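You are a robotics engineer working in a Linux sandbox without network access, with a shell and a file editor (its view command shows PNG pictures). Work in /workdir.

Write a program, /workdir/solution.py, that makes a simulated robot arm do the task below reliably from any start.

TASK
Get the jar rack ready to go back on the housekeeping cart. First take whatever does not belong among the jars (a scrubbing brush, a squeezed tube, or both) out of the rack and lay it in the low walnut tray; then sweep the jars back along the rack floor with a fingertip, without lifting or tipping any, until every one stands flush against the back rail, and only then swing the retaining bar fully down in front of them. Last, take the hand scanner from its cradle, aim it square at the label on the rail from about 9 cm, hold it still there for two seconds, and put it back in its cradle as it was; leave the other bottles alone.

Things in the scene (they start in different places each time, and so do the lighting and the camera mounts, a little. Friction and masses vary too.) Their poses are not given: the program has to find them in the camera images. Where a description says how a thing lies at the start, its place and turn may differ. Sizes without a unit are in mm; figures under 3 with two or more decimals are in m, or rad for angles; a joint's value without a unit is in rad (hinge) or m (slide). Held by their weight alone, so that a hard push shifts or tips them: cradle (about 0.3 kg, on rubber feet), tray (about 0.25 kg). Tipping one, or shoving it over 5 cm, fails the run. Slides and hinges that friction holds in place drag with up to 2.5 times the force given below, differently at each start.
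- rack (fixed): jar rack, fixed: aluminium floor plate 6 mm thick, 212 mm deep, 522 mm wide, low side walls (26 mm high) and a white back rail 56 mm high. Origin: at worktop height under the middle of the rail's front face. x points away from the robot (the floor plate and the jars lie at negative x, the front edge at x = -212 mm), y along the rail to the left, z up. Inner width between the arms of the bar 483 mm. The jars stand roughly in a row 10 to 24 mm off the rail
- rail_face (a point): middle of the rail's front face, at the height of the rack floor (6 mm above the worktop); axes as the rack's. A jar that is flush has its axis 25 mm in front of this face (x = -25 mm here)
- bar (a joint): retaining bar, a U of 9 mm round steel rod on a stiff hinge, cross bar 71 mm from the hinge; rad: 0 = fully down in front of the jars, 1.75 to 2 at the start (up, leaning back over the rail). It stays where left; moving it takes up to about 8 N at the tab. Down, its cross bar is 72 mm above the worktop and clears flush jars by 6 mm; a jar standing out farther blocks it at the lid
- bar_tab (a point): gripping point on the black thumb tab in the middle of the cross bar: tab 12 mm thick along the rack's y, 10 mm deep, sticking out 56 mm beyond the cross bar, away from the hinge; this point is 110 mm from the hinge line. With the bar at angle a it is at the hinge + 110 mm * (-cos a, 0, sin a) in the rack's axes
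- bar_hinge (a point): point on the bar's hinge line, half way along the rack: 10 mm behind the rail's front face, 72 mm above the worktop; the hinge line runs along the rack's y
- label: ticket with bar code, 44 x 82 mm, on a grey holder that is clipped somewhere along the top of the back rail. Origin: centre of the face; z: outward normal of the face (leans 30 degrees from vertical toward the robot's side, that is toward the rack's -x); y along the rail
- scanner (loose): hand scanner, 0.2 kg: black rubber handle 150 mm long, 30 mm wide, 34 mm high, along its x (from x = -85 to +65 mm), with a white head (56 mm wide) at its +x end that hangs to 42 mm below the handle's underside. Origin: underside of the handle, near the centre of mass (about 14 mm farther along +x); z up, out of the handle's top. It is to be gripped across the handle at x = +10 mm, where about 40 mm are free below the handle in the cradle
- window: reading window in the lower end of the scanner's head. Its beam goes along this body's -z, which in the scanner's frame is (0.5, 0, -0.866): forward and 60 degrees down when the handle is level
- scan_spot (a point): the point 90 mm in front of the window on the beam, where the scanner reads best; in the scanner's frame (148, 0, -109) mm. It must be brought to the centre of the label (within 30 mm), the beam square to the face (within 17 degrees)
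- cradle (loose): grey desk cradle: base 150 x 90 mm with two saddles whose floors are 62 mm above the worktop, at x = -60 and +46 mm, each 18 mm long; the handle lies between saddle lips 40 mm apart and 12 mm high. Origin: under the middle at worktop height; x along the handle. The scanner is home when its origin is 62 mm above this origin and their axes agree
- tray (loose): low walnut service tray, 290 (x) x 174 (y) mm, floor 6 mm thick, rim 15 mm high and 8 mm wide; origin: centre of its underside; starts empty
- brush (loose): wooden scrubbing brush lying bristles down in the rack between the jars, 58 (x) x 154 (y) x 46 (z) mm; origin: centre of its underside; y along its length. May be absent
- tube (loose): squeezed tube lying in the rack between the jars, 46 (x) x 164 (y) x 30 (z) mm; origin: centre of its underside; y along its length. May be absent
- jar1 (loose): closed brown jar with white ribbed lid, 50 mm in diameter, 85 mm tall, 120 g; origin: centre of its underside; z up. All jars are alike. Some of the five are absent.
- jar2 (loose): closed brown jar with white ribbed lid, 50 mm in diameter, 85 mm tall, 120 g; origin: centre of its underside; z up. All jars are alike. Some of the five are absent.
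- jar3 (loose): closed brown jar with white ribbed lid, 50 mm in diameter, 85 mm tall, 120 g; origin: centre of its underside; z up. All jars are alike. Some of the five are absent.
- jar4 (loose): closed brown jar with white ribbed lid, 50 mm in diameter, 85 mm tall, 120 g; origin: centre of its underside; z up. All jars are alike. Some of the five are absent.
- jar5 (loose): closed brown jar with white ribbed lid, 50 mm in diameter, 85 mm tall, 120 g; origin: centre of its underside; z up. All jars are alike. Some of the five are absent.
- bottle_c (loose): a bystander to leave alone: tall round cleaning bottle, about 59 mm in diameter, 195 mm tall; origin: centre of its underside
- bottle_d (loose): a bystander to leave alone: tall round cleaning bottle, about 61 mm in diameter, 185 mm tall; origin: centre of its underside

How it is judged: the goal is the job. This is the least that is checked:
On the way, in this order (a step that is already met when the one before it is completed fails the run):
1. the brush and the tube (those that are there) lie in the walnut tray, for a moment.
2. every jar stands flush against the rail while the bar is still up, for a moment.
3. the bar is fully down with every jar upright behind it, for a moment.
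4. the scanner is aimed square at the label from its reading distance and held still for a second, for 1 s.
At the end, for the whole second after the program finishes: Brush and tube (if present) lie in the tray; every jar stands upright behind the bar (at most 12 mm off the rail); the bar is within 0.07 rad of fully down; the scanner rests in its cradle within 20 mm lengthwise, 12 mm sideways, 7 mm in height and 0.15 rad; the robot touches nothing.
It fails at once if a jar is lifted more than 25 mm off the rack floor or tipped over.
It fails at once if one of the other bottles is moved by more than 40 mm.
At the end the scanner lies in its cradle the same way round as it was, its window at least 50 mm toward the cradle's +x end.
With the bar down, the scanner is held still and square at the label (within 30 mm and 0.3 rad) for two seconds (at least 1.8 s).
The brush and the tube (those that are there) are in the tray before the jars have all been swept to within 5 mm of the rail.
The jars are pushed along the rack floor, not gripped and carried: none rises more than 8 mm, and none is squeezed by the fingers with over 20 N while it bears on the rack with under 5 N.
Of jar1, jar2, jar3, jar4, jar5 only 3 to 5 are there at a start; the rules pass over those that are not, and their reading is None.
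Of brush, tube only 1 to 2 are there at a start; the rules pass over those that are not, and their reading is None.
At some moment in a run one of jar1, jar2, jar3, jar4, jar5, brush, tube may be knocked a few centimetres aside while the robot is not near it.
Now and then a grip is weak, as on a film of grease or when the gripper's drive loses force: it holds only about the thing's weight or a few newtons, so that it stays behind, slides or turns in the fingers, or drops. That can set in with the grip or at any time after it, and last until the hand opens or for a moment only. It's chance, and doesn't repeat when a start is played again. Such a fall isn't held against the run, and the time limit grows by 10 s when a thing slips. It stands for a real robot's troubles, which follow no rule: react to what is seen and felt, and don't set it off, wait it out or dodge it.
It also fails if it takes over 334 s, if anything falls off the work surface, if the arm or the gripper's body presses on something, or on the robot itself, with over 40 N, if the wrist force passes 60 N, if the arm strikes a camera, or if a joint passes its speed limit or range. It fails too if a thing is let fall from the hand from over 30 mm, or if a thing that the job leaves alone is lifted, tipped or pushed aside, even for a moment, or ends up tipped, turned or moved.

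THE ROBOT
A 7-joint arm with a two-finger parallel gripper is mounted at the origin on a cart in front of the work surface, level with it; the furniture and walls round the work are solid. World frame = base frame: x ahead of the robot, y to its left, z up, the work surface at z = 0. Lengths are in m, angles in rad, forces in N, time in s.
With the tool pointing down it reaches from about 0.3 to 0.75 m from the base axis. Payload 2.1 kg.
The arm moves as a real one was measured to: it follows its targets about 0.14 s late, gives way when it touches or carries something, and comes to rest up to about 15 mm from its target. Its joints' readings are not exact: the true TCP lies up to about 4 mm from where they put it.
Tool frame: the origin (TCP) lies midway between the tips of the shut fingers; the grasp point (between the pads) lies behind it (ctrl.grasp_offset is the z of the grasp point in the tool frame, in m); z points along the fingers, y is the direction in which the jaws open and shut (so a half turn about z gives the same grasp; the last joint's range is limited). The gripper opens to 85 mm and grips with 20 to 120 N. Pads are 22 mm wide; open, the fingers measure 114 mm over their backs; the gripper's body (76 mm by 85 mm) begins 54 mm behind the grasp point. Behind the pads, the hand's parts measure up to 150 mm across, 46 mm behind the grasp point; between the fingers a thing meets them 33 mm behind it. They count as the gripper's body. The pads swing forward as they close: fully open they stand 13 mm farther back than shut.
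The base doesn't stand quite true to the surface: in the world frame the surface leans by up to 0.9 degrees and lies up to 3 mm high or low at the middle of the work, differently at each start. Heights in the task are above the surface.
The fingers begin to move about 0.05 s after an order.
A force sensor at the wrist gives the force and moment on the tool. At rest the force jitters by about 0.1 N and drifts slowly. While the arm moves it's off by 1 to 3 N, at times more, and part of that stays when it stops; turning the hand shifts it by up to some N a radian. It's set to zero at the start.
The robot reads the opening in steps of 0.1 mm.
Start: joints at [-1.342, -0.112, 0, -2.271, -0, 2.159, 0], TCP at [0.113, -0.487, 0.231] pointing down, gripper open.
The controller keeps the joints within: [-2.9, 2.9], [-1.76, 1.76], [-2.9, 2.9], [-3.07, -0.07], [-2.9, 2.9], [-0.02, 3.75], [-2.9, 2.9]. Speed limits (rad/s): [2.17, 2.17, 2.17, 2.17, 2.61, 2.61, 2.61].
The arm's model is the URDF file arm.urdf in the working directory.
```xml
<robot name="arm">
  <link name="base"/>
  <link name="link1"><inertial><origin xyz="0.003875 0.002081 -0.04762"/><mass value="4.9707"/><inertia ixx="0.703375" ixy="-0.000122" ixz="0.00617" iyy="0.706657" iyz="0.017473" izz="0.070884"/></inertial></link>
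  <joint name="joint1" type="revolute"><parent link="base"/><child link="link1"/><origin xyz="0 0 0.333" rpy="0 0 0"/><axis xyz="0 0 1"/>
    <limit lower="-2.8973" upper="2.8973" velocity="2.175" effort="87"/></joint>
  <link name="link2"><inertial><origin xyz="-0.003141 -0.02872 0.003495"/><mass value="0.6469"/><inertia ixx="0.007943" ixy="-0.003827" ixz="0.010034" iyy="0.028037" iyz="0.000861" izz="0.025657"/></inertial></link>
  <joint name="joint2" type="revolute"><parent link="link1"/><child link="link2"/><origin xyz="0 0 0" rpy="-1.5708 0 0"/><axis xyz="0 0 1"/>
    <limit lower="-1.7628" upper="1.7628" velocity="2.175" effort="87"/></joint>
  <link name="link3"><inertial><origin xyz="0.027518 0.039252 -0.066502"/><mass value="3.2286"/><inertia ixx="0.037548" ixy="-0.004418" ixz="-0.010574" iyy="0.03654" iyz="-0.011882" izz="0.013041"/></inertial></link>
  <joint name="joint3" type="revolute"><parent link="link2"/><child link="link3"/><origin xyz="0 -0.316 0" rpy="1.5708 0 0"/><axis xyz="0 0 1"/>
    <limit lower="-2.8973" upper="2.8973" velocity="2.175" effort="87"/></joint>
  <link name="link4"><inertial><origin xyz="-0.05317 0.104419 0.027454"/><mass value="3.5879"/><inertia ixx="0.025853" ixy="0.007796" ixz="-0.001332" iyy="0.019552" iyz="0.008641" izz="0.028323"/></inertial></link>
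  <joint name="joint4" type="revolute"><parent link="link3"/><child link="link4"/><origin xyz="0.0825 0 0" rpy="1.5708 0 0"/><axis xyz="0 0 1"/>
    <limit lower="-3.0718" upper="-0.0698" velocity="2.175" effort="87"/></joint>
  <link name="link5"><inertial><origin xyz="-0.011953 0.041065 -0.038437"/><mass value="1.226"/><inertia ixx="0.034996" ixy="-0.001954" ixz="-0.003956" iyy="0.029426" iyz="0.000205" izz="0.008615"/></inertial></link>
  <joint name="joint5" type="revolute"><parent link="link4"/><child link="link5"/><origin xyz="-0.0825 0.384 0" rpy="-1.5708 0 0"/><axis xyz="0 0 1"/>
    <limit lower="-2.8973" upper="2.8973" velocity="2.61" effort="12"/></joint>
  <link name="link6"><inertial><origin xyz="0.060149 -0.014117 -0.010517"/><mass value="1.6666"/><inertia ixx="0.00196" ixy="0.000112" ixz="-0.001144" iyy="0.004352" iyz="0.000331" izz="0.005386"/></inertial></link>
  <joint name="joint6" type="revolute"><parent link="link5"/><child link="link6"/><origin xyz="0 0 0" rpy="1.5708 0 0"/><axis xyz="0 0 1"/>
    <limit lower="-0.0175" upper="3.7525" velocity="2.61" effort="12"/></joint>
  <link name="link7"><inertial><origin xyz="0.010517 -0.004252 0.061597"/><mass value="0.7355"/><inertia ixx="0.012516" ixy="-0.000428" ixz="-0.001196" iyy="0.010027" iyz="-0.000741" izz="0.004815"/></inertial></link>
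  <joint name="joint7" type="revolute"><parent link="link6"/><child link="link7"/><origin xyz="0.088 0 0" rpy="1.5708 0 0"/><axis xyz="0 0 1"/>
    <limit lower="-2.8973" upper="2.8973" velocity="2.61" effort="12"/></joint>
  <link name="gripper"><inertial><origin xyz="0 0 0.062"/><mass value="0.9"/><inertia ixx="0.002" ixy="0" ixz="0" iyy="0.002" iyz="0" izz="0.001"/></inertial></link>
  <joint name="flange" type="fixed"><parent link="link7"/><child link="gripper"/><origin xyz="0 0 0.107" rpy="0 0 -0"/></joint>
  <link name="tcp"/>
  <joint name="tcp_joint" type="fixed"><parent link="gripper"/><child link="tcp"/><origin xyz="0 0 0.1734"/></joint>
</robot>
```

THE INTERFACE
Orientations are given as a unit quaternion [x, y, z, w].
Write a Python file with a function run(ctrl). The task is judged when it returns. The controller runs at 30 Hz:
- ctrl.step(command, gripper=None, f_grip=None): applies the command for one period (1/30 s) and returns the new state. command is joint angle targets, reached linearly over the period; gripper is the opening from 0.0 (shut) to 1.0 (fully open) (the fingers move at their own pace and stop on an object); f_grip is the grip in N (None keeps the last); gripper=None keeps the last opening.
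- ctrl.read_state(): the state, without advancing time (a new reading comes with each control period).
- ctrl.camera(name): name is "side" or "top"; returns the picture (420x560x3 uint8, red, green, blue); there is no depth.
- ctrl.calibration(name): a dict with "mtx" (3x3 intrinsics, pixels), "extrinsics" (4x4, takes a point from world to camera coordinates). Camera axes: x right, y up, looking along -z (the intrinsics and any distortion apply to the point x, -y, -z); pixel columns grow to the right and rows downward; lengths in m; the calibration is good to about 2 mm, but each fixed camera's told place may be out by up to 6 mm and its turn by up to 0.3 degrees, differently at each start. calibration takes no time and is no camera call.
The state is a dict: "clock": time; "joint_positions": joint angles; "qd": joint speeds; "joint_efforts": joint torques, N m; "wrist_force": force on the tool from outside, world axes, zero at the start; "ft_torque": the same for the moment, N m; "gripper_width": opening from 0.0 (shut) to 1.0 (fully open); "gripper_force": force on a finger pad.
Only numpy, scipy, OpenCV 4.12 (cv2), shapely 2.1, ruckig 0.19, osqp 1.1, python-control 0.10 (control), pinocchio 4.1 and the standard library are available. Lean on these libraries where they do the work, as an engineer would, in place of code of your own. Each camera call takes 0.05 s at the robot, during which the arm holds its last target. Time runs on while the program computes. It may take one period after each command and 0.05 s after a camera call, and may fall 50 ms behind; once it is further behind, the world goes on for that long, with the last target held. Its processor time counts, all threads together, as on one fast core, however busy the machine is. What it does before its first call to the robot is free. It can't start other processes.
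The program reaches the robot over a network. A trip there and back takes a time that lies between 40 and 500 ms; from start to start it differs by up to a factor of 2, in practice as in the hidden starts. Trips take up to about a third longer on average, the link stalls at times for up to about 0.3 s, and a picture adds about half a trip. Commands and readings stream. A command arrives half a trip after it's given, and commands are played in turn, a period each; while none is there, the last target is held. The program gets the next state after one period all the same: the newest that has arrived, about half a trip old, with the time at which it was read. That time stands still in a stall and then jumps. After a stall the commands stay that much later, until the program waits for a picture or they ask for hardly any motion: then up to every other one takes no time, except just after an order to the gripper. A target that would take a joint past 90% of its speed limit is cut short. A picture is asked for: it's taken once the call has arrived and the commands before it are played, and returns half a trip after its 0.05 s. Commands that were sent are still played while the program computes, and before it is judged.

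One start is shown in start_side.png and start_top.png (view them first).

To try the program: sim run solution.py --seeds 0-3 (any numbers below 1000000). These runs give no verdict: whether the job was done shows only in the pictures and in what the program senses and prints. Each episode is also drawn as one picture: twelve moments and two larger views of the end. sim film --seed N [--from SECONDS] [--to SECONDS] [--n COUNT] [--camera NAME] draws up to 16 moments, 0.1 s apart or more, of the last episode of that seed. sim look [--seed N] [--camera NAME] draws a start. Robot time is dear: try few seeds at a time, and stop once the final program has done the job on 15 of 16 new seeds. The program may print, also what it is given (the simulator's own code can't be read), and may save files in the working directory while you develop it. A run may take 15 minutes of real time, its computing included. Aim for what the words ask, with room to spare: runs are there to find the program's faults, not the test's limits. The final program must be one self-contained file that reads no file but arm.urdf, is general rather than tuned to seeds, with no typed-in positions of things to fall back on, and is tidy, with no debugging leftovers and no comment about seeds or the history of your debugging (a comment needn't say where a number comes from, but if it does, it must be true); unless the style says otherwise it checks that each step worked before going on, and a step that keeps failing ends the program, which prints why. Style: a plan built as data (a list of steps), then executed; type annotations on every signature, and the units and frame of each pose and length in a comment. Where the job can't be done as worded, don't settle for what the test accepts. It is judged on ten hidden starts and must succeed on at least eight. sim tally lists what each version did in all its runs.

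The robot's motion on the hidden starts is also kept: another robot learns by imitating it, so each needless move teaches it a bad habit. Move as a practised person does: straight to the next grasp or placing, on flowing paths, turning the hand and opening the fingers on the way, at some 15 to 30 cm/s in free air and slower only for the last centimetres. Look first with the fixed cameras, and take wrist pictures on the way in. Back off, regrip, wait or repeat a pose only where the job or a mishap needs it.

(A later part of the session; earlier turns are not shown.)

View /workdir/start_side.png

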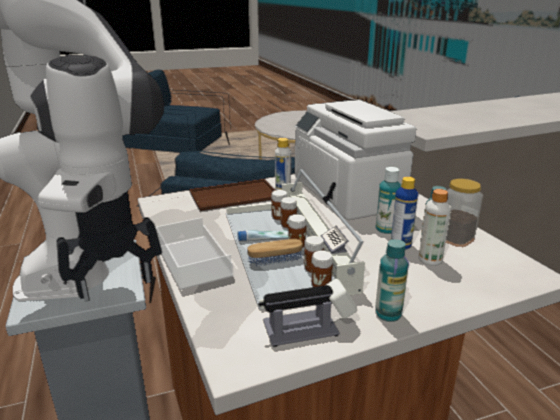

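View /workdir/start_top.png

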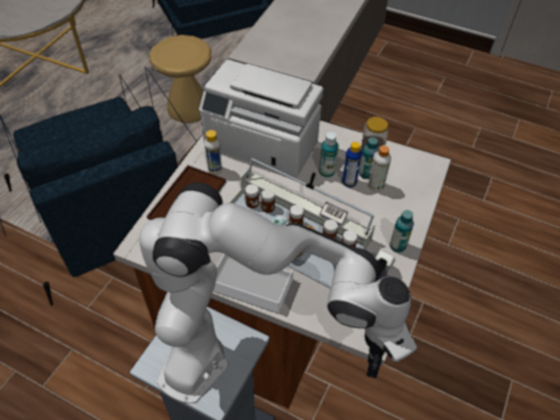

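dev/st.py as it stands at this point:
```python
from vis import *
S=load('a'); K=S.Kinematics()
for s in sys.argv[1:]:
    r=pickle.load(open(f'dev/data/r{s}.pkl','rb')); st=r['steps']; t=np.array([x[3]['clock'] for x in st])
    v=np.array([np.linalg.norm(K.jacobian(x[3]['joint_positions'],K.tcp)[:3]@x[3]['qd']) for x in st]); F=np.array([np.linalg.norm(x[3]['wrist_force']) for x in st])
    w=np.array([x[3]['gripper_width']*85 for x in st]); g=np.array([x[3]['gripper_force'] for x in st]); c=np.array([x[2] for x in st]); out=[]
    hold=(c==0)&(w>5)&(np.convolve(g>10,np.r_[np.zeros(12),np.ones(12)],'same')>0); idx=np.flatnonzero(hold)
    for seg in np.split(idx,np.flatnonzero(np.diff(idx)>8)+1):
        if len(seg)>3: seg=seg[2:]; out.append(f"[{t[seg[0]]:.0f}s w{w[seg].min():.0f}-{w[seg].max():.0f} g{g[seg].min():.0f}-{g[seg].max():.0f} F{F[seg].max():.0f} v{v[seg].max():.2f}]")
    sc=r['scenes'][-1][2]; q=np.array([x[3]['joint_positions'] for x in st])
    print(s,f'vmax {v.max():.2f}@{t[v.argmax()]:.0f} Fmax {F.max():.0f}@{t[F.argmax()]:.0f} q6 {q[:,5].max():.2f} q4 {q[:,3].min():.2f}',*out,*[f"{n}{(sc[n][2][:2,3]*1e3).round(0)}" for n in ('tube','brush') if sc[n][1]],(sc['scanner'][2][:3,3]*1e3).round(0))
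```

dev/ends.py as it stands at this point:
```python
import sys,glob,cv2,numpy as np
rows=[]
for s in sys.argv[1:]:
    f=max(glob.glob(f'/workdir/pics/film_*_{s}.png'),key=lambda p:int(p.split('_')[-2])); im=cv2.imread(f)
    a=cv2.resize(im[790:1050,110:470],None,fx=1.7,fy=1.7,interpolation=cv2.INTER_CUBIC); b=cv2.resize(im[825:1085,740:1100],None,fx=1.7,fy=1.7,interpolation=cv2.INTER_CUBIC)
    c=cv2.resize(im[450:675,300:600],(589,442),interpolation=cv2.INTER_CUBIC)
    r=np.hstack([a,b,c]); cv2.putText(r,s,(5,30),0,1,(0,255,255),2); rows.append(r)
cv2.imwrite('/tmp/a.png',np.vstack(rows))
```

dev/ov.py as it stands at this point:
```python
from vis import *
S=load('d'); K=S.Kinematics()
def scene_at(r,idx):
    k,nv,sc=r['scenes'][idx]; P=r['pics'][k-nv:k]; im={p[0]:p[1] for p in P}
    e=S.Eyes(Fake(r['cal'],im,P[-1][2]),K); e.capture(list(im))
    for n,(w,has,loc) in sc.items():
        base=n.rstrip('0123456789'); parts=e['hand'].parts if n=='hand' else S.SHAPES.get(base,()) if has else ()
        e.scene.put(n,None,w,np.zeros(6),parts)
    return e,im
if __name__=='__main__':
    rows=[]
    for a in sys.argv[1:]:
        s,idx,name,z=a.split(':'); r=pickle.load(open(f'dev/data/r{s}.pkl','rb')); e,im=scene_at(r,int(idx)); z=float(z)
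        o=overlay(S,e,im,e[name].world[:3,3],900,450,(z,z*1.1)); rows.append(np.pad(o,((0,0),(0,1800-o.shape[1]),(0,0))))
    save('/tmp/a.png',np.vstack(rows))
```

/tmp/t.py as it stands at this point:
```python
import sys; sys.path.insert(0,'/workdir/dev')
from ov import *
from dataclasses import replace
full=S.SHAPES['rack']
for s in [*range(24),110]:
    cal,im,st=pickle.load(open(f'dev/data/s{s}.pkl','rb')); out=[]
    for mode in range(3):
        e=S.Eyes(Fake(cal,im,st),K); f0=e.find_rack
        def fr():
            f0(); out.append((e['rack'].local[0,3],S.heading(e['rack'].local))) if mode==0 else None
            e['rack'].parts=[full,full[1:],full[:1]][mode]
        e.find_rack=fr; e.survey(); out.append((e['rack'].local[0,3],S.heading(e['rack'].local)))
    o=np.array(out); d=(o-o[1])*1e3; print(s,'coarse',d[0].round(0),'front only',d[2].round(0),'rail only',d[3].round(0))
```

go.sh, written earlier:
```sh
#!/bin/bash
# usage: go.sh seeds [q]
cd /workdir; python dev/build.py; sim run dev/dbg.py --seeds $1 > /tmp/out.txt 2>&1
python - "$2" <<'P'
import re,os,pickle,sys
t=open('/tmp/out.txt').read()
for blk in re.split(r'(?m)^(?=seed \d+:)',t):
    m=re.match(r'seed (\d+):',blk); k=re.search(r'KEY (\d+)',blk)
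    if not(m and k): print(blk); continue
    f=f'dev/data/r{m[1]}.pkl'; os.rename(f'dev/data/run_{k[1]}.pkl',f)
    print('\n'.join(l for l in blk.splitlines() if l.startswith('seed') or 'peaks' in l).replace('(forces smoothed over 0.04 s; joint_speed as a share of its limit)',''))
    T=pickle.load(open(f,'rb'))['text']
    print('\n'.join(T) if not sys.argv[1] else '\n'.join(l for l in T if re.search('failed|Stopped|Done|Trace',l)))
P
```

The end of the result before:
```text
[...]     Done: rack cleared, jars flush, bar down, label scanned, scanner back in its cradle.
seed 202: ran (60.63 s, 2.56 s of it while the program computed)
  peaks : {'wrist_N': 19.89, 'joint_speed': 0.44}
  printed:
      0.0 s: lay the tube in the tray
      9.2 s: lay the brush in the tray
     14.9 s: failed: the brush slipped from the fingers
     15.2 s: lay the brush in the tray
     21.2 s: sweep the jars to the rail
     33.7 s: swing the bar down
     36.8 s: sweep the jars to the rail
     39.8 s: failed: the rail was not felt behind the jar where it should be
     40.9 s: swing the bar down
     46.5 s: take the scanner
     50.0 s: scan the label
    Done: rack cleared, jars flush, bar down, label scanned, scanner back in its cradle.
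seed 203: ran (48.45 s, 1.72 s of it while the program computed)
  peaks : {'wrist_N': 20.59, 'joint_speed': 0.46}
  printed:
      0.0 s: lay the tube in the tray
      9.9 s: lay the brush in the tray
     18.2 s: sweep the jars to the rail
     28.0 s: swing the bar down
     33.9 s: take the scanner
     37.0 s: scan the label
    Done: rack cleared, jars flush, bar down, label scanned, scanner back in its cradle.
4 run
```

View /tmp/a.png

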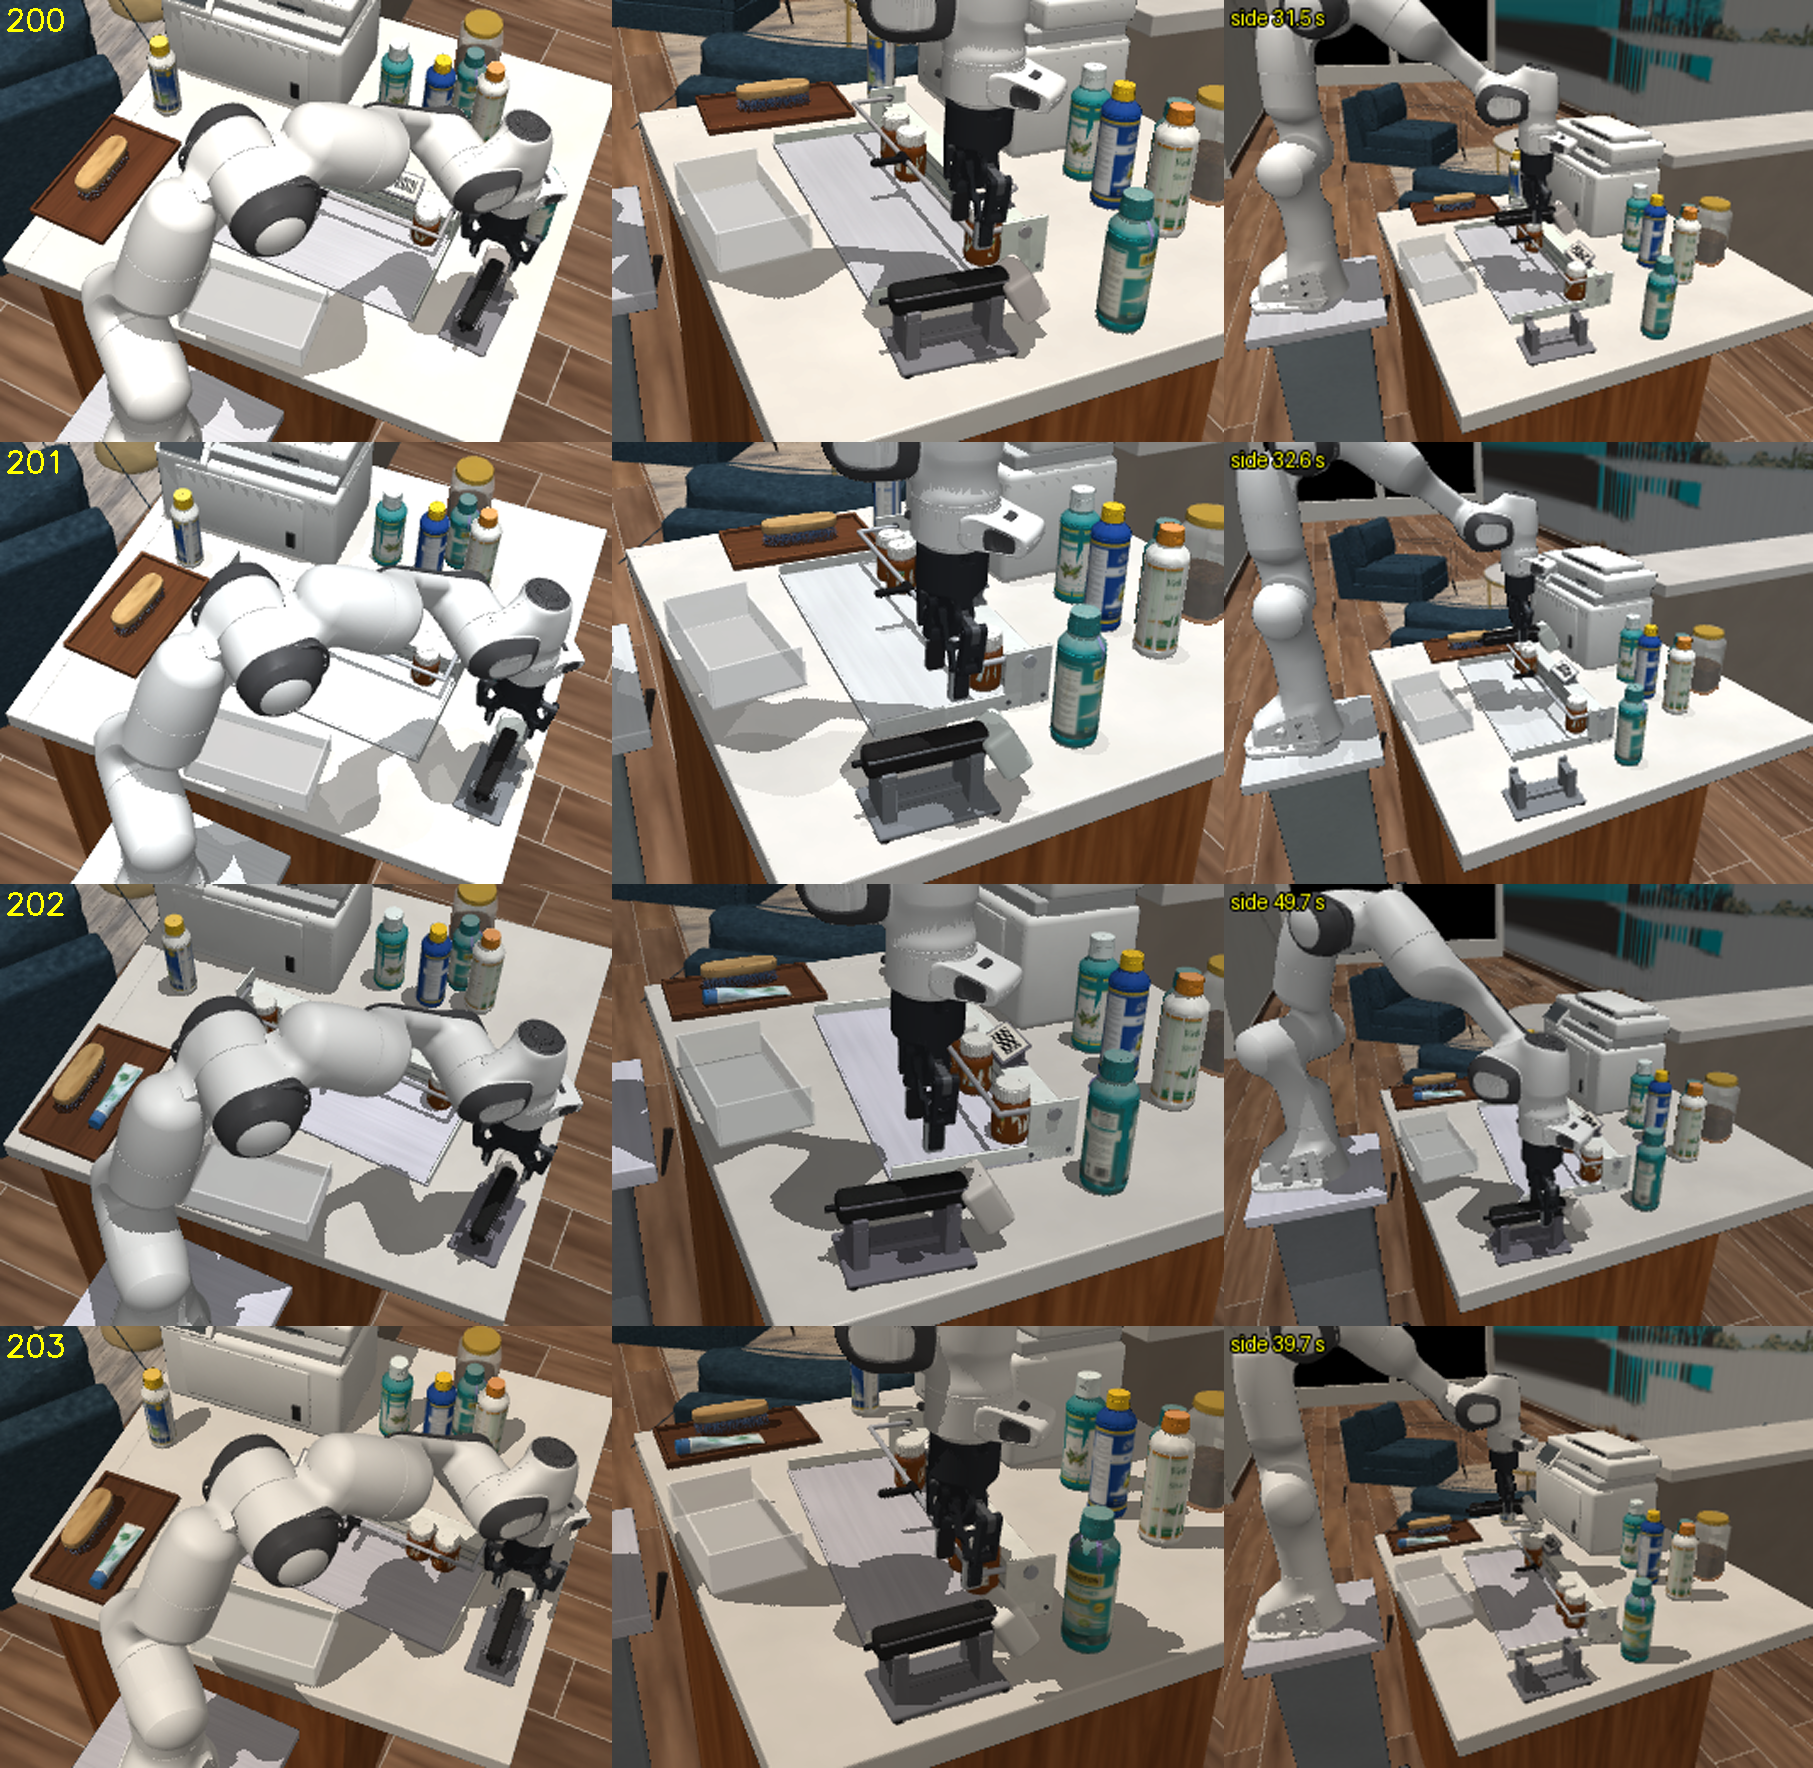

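```bash
cd /workdir; sim film --seed 202 --from 33.5 --to 41 --n 16 --camera side; dev/go.sh 202 | cut -c1-800; python dev/st.py 202
```

View /workdir/pics/part_7_202.png

```text
picture: /workdir/pics/part_7_202.png

seed 202: ran (48.24 s, 1.95 s of it while the program computed)
  peaks : {'wrist_N': 20.31, 'joint_speed': 0.44}
seed 202 drawn, picture: /workdir/pics/film_65_202.png
  0.0 s: find everything
        rack 0.895 0.578 | brush 0.803 | jar 0.753 | jar 0.729 | jar 0.633 | jar 0.612 | jar 0.585 | tube 0.704 | tray 0.456 | scanner 0.873
  0.0 s: lay the tube in the tray
        laid [0.0016 0.0014 0.0021] [-0.9191 -1.2569  4.5793] 0.034 | check tube 0.562 0.000 | check brush 1.020 0.000 | check jar0 0.806 0.000 | check jar1 0.816 0.000 | check jar2 0.698 0.000 | check jar3 0.646 0.000 | check jar4 0.636 0.000
  9.0 s: lay the brush in the tray
        laid [0.0012 0.0019 0.0014] [-0.7647 -0.2959  4.8814] 0.052 | check tube 0.606 0.000 | check brush 0.520 0.000 | jar 0.824 | jar 0.834 | jar 0.742 | jar 0.722 | jar 0.636 | label 0.778 -0.064
 16.4 s: sweep the jars to the rail
        push 0.054 0.191 True -0.000 [-6.0973 -0.9752  6.4351] | check jar0 0.802 0.000 | check jar1 0.835 0.000 | check jar3 0.715 0.000 | check jar4 0.526 0.000 | push 0.011 0.128 True -0.001 [-4.6238  0.1132  3.6847] | check jar0 0.809 0.000 | check jar1 0.833 0.000 | check jar4 0.515 0.000 | push 0.014 -0.003 True -0.001 [-6.2018  0.9661  5.1407] | check jar1 0.846 0.000 | check jar4 0.564 0.000 | push 0.041 -0.202 True 0.000 [-6.4611  2.115   6.189 ] | check jar4 0.382 0.371 | push 0.014 -0.129 True 0.001 [-4.7244  0.4888  4.6753]
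 28.8 s: swing the bar down
        check jar0 0.517 0.000 | check jar1 0.805 0.000 | check jar2 0.382 0.379 | check jar3 0.791 0.000 | check jar4 0.682 0.000 | gaps [-0.5 -0.4 -1.1 -0.1 -0.8] | bar False -0.058 4.489 [-14.003   -0.4151  13.1356] 0.011
 34.5 s: take the scanner
 37.9 s: scan the label
        in hand 0.716 0.716 [-0.0179 -0.      0.0038] [ 0.     -0.0106  0.    ] | aim [-0.0017 -0.0032  0.0007] [-0.0066 -0.0097  0.003 ] | in hand 0.704 0.704 [-0.0177 -0.      0.0038] [0.     0.0027 0.    ] | aim [-0.0009 -0.0015  0.0009] [-0.0028 -0.0082  0.0013]
 42.4 s: put the scanner back
        laid [ 0.0015 -0.0009 -0.0009] [-1.2315  1.8546  5.1402] 0.029
 45.5 s: look the job over
        check tube 0.944 0.000 | check brush 1.020 0.000 | check jar0 0.170 0.347 | check jar1 0.516 0.000 | check jar2 0.235 0.237 | check jar3 0.214 0.208 | check jar4 0.191 0.196 | scanner 0.864 0.863
Done: rack cleared, jars flush, bar down, label scanned, scanner back in its cradle.
end
202 vmax 0.29@43 Fmax 22@34 q6 3.43 q4 -2.69 [5s w34-34 g24-25 F10 v0.28] [13s w52-52 g25-28 F15 v0.28] [32s w11-11 g29-33 F22 v0.17] [38s w29-29 g24-26 F9 v0.29] tube[  0. -40.] brush[ 2. 39.] [ 2.  0. 62.]
```

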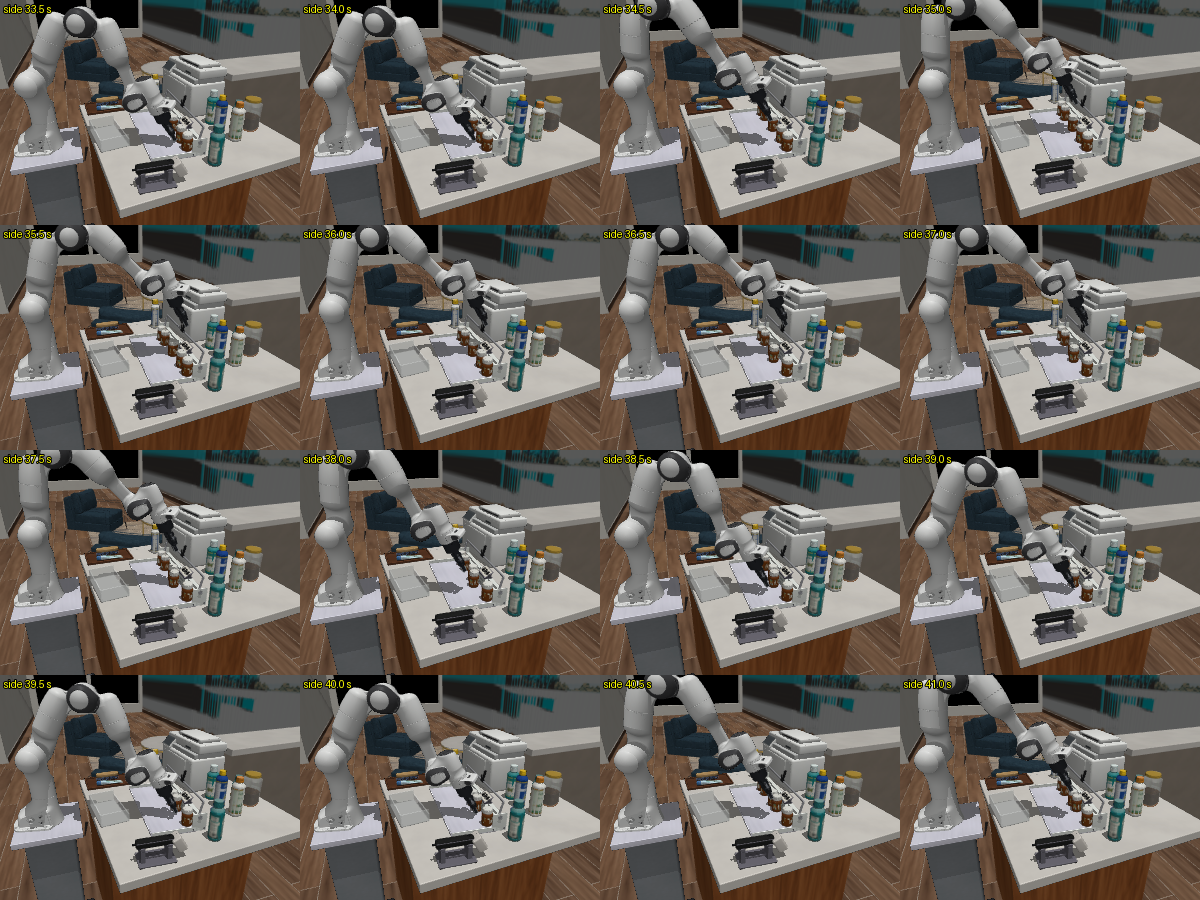

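```bash
cd /workdir; md5sum solution.py; sim run solution.py --seeds 204-207 | sed 's/(forces.*limit)//' | grep -v ' s: \(find\|look the\|put the\)\|drawn'; python dev/ends.py 204 205 206 207
```

View /tmp/a.png

```text
3b9e6d9a4879625ec9314c731c53624a  solution.py
seed 204: ran (38.73 s, 1.8 s of it while the program computed)
  peaks : {'wrist_N': 20.35, 'joint_speed': 0.44}
  printed:
      0.0 s: lay the tube in the tray
      9.4 s: sweep the jars to the rail
     19.5 s: swing the bar down
     25.0 s: take the scanner
     28.4 s: scan the label
    Done: rack cleared, jars flush, bar down, label scanned, scanner back in its cradle.
seed 205: ran (44.98 s, 2.78 s of it while the program computed)
  peaks : {'wrist_N': 51.57, 'joint_speed': 0.54}
  printed:
      0.0 s: lay the tube in the tray
     10.0 s: lay the brush in the tray
     17.8 s: sweep the jars to the rail
     28.1 s: failed: the rail was not felt behind the jar where it should be
     29.2 s: sweep the jars to the rail
     30.8 s: failed: the rail was not felt behind the jar where it should be
     31.9 s: sweep the jars to the rail
     33.5 s: failed: the rail was not felt behind the jar where it should be
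     34.6 s: sweep the jars to the rail
     36.2 s: failed: the rail was not felt behind the jar where it should be
     37.5 s: sweep the jars to the rail
     39.3 s: failed: the rail was not felt behind the jar where it should be
     40.4 s: sweep the jars to the rail
     42.0 s: failed: the rail was not felt behind the jar where it should be
    Stopped: could not sweep the jars to the rail: the rail was not felt behind the jar where it should be.
seed 206: ran (36.62 s, 1.65 s of it while the program computed)
  peaks : {'wrist_N': 19.69, 'joint_speed': 0.42}
  printed:
      0.0 s: lay the brush in the tray
      9.6 s: sweep the jars to the rail
     17.3 s: swing the bar down
     23.1 s: take the scanner
     26.5 s: scan the label
    Done: rack cleared, jars flush, bar down, label scanned, scanner back in its cradle.
seed 207: ran (42.67 s, 1.7 s of it while the program computed)
  peaks : {'wrist_N': 19.82, 'joint_speed': 0.47}
  printed:
      0.0 s: lay the tube in the tray
      9.2 s: sweep the jars to the rail
     21.3 s: swing the bar down
     27.6 s: take the scanner
     30.9 s: scan the label
    Done: rack cleared, jars flush, bar down, label scanned, scanner back in its cradle.
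4 run
```

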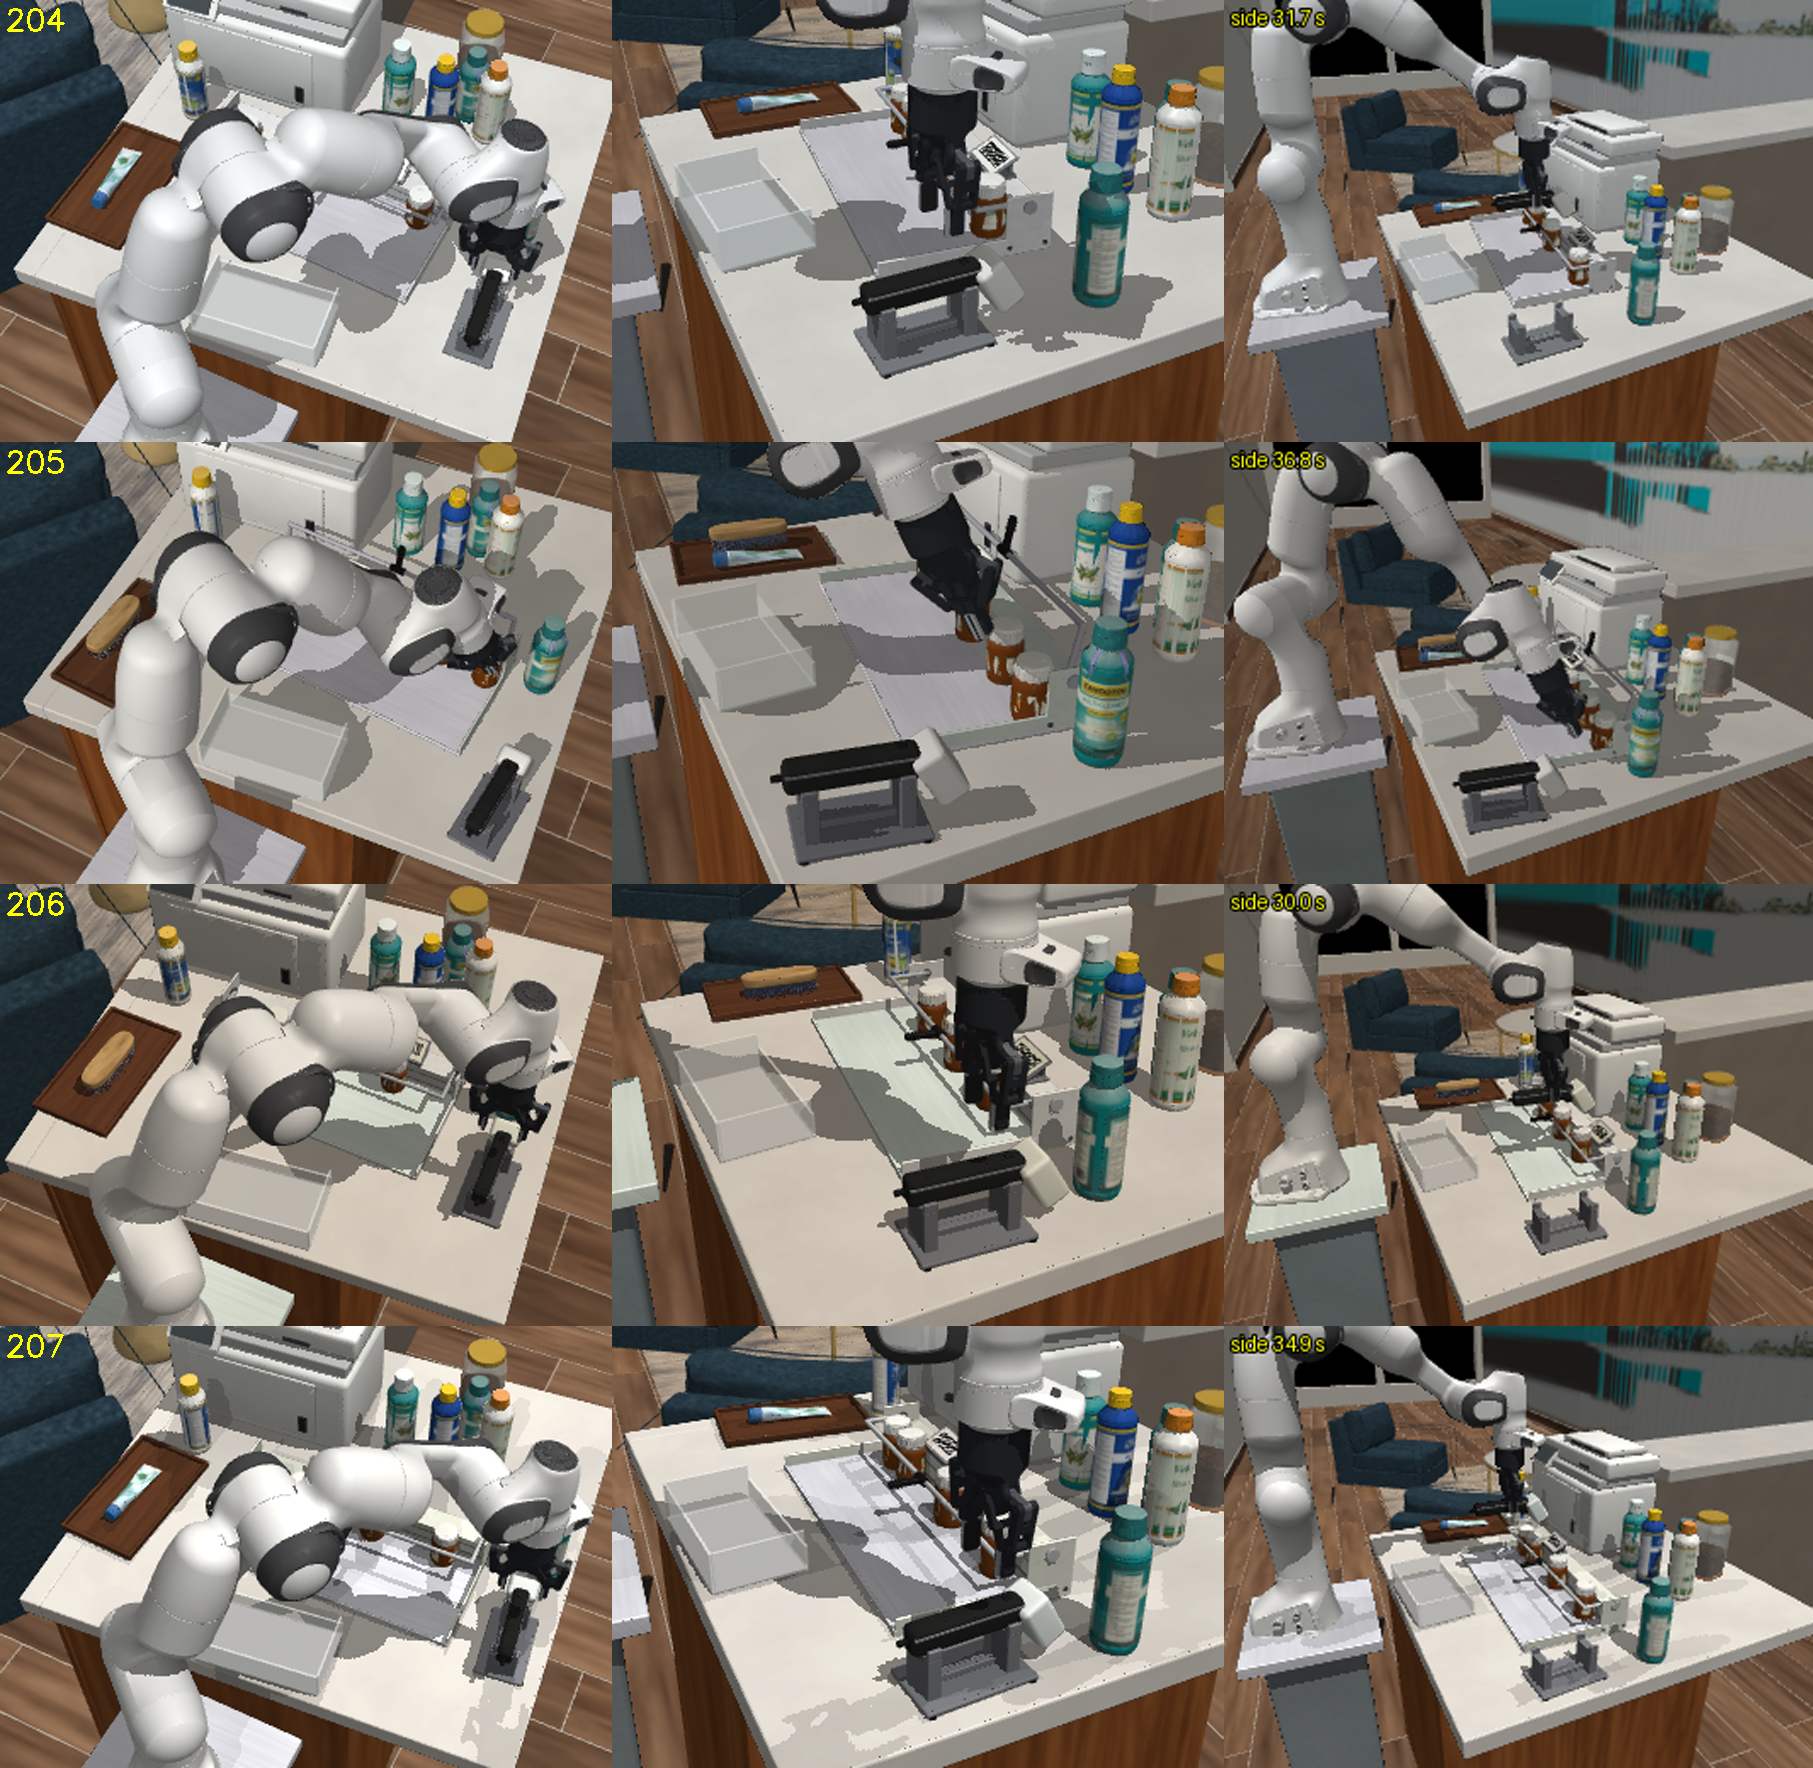

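```bash
cd /workdir; dev/go.sh 205 | cut -c1-700 | head -20; cat > /tmp/t.py <<'E'
import sys; sys.path.insert(0,'/workdir/dev')
from ov import *
r=pickle.load(open('dev/data/r205.pkl','rb'))
for i,s in enumerate(r['scenes'][:11]):
    if 'rack' in s[2]: w=s[2]['rack'][0]; print(i,s[0],w[:3,3].round(4),S.heading(w),[(s[2][n][2][:2,3]*1e3).round(1).tolist() for n in s[2] if n.startswith('jar') and s[2][n][1]])
for q,w_,g,st in r['steps']:
    if np.linalg.norm(st['wrist_force'])>12 and 25<st['clock']<33: print(round(st['clock'],2),S.apply(S.inverse(w),K.tool(st['joint_positions'])[:3,3]).round(3),np.round(st['wrist_force'],1))
E
python /tmp/t.py; cd dev; python ov.py 205:3:jar0:4 205:-1:rack:4
```

View /tmp/a.png

```text

seed 205: ran (55.9 s, 2.17 s of it while the program computed)
  peaks : {'wrist_N': 22.71, 'joint_speed': 0.54}
seed 205 drawn, picture: /workdir/pics/film_70_205.png
  0.0 s: find everything
        rack 0.788 0.229 | rack 0.246 0.220 | brush 0.738 | jar 0.736 | jar 0.682 | jar 0.488 | jar 0.444 | jar 0.269 | jar 0.237 | jar 0.225 | jar 0.227 | tube 0.661 | tray 0.416 | scanner 0.877
  0.0 s: lay the tube in the tray
        laid [ 0.0018  0.0019 -0.0023] [-2.0024 -2.0127  4.4265] 0.033 | check tube 0.573 0.000 | check brush 0.994 0.000 | check jar0 0.767 0.000 | check jar1 0.820 0.000 | check jar2 0.652 0.000 | check jar3 0.644 0.000
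  9.8 s: lay the brush in the tray
        laid [0.0014 0.0013 0.0005] [-1.8343 -1.6718  5.8877] 0.052 | check tube 0.634 0.000 | check brush 0.527 0.000 | jar 0.820 | jar 0.756 | jar 0.693 | jar 0.582 | label 0.930 0.106
 17.5 s: sweep the jars to the rail
        push 0.055 0.196 True -0.006 [-6.5064  0.066   5.0587] | check jar0 0.621 0.000 | check jar1 0.706 0.000 | check jar2 0.574 0.000 | push 0.029 -0.002 True -0.006 [-6.8069  1.06    6.2528] | check jar1 0.743 0.000 | check jar2 0.583 0.000 | push 0.016 -0.127 True -0.006 [-5.1319  2.4967  5.4534] | check jar2 0.554 0.000 | push 0.012 -0.228 False 0.024 [-1.9171 -0.306   0.4631]
 29.5 s: failed: the rail was not felt behind the jar where it should be
        check tube 0.667 0.000 | check brush 1.020 0.000 | check jar0 0.314 0.314 | check jar1 0.355 0.469 | check jar2 0.168 0.221 | check jar3 0.431 0.453 | bar 0.358 1.700
 30.6 s: sweep the jars to the rail
        push 0.012 -0.228 True 0.011 [-4.5509 -0.1086  1.396 ]
 33.6 s: swing the bar down
        check jar0 0.479 0.000 | check jar1 0.644 0.000 | check jar2 0.156 0.213 | check jar3 0.663 0.000 | gaps [ 6.1  6.7 -0.   6.2] | bar False -0.031 3.179 [-15.6701   0.6844  11.721 ] 0.011
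 39.6 s: take the scanner
 43.2 s: scan the label
1 2 [ 0.6696 -0.0806 -0.0007] -0.0693212151586915 [[-80.0, 195.7], [-70.2, -213.4], [-53.9, -1.5], [-41.9, -127.0]]
2 4 [ 0.6689 -0.0802 -0.0009] -0.06830919271925522 [[-80.2, 195.3], [-70.3, -213.3], [-54.1, -2.4], [-42.0, -126.9]]
3 6 [ 0.669  -0.0798 -0.0015] -0.06718443466694198 [[-54.4, -2.8], [-41.8, -127.1], [-37.3, -228.5], [-80.0, 195.8]]
4 7 [ 0.6684 -0.0803 -0.0022] -0.06712369312947741 [[-53.6, -1.9], [-41.2, -127.0], [-37.5, -228.1], [-25.0, 195.8]]
5 8 [ 0.6682 -0.0806 -0.0024] -0.06709160298332385 [[-25.0, -1.9], [-41.3, -126.8], [-37.5, -228.1], [-25.0, 195.9]]
6 9 [ 0.6682 -0.0807 -0.0024] -0.06705824617250489 [[-25.1, -2.0], [-25.0, -126.9], [-37.4, -228.3], [-25.0, 195.8]]
7 11 [ 0.6681 -0.0805 -0.0024] -0.06715413646884805 [[-25.1, -2.0], [-31.2, -183.8], [-37.4, -228.3], [-31.7, 192.8]]
8 11 [ 0.6681 -0.0807 -0.0024] -0.06714979086543012 [[-25.1, -1.8], [-31.2, -183.6], [-37.4, -228.1], [-31.7, 193.0]]
9 13 [ 0.6681 -0.0806 -0.0026] -0.06711710535443441 [[-31.1, -3.2], [-31.7, -182.7], [-25.0, -228.1], [-31.2, 193.2]]
10 15 [ 0.668  -0.0806 -0.0026] -0.0669450954353832 [[-31.1, -3.2], [-31.7, -182.7], [-25.0, -228.1], [-31.2, 193.2]]
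26.11 [-0.063 -0.129  0.018] [-8.6  2.3  8.3]
26.13 [-0.063 -0.129  0.018] [-9.2  2.1  8.8]
26.17 [-0.063 -0.129  0.018] [-9.3  2.   8.7]
27.67 [-0.088 -0.247  0.019] [-10.   20.1  16.8]
```

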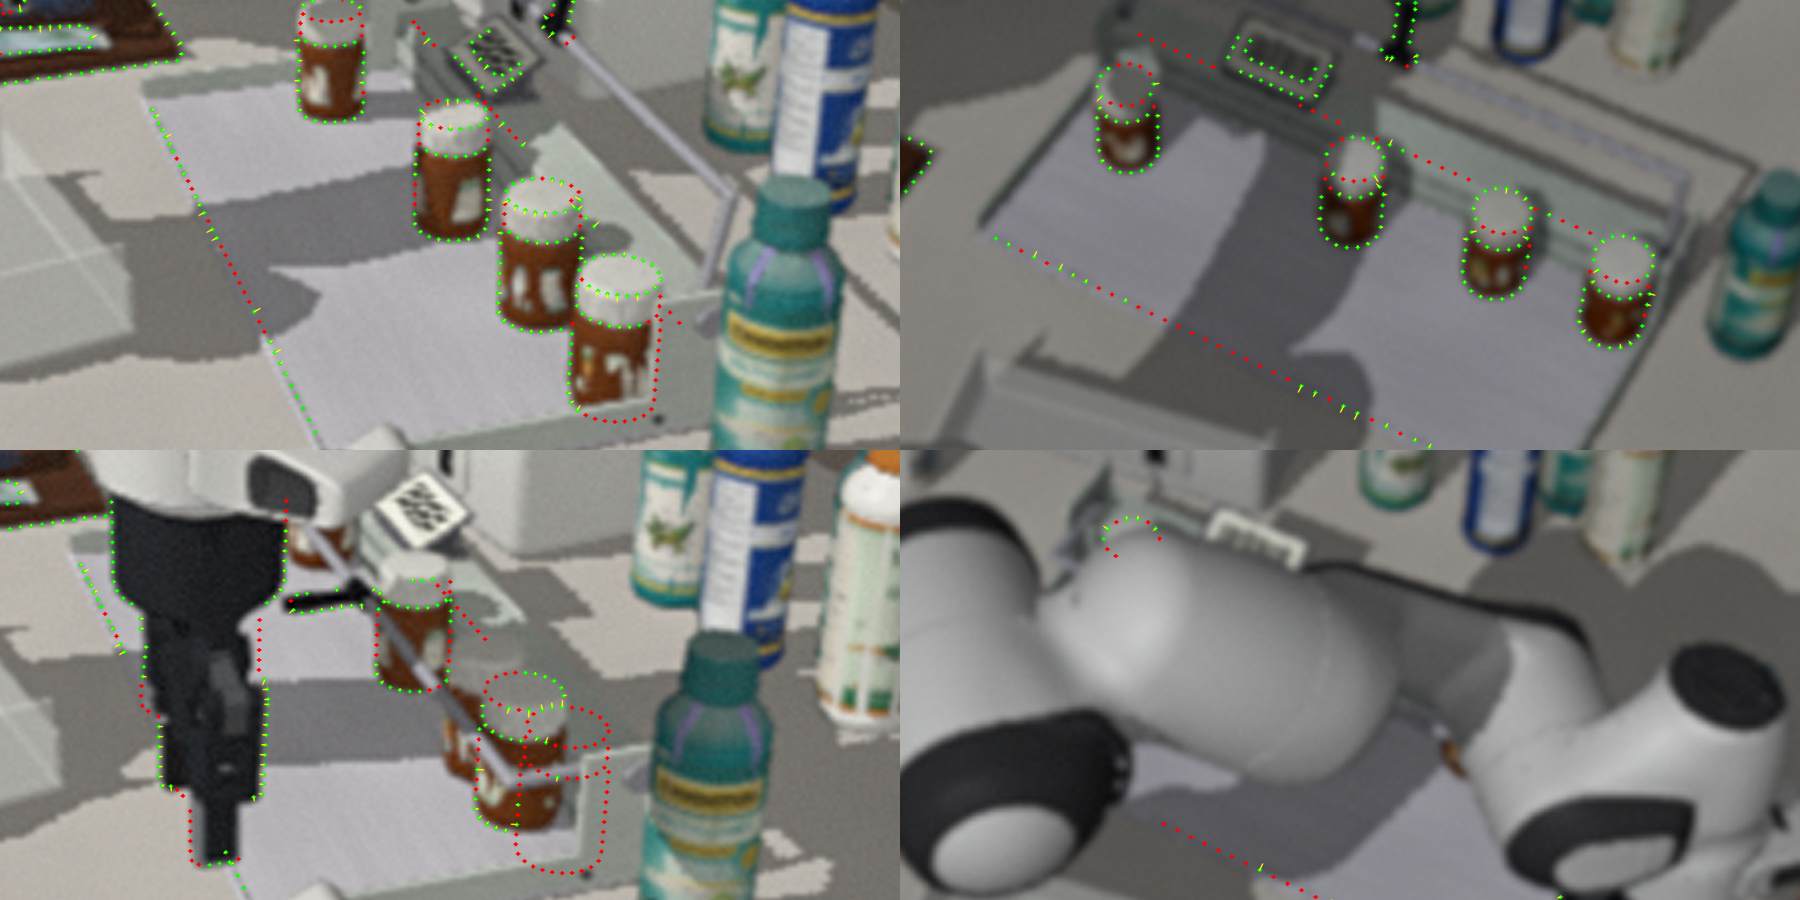

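```bash
cd /workdir; cat dev/grab.py; cat dev/util.py | head -30; python - <<'E'
import pickle,numpy as np
for s in (205,110,202,4,9):
    r=pickle.load(open(f'dev/data/r{s}.pkl','rb')); P=r['pics'][:2]; im={p[0]:p[1] for p in P}
    if s>100: pickle.dump((r['cal'],im,P[-1][2]),open(f'dev/data/s{s}.pkl','wb'))
    print(s,(r['scenes'][-1][2]['label'][2][:3,3]*1e3).round(1))
E
```

```text
import numpy as np, pickle, glob, time
def run(ctrl):
    cal={n:ctrl.calibration(n) for n in ('side','top')}
    s=ctrl.read_state(); im={n:ctrl.camera(n) for n in cal}; t=ctrl.read_state()['clock']
    k=int(abs(cal['side']['extrinsics'][0,3])*1e7)
    pickle.dump((cal,im,s),open(f'dev/data/start_{k}.pkl','wb')); print(k,t)
import numpy as np, cv2, pickle
np.set_printoptions(precision=4,suppress=True,linewidth=160)
F=np.diag([1,-1,-1,1.])
def P(c): return c['mtx']@(F@c['extrinsics'])[:3]
def back(c,uv,z):
    E=F@c['extrinsics']; C=-E[:3,:3].T@E[:3,3]; d=E[:3,:3].T@np.linalg.solve(c['mtx'],[uv[0],uv[1],1])
    return C+d*(z-C[2])/d[2]
def proj(c,X):
    h=np.c_[np.atleast_2d(X),np.ones(len(np.atleast_2d(X)))]@P(c).T; return h[:,:2]/h[:,2:]
def ortho(c,im,z,x0=0.1,x1=1.1,y0=-0.65,y1=0.65,res=0.0015):
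    xs=np.arange(x1,x0,-res); ys=np.arange(y1,y0,-res)
    X,Y=np.meshgrid(xs,ys,indexing='ij'); uv=proj(c,np.c_[X.ravel(),Y.ravel(),np.full(X.size,z)]).reshape(*X.shape,2).astype('f4')
    o=cv2.remap(im,uv[...,0],uv[...,1],cv2.INTER_CUBIC)
    for x in np.arange(np.ceil(x0*10),x1*10)/10:
        r=int((x1-x)/res); cv2.line(o,(0,r),(2000,r),(255,0,0),1); cv2.putText(o,f'{x:.1f}',(0,r),0,.5,(255,255,0))
    for y in np.arange(np.ceil(y0*10),y1*10)/10:
        r=int((y1-y)/res); cv2.line(o,(r,0),(r,2000),(255,0,0),1); cv2.putText(o,f'{y:.1f}',(r,12),0,.5,(255,255,0))
    return o
def save(f,im): cv2.imwrite(f,im[...,::-1])
def crop(c,im,X,w,h,z):
    uv=proj(c,X)[0]
    return cv2.warpAffine(im,np.array([[z,0,w/2-z*uv[0]],[0,z,h/2-z*uv[1]]]),(w,h),flags=cv2.INTER_CUBIC)
205 [ 16.2 105.6  80.1]
110 [ 21.1 125.6  80.5]
202 [ 21.3 -64.2  80.6]
4 [  20.8 -145.    80.5]
9 [ 20.8 138.3  80.5]
```

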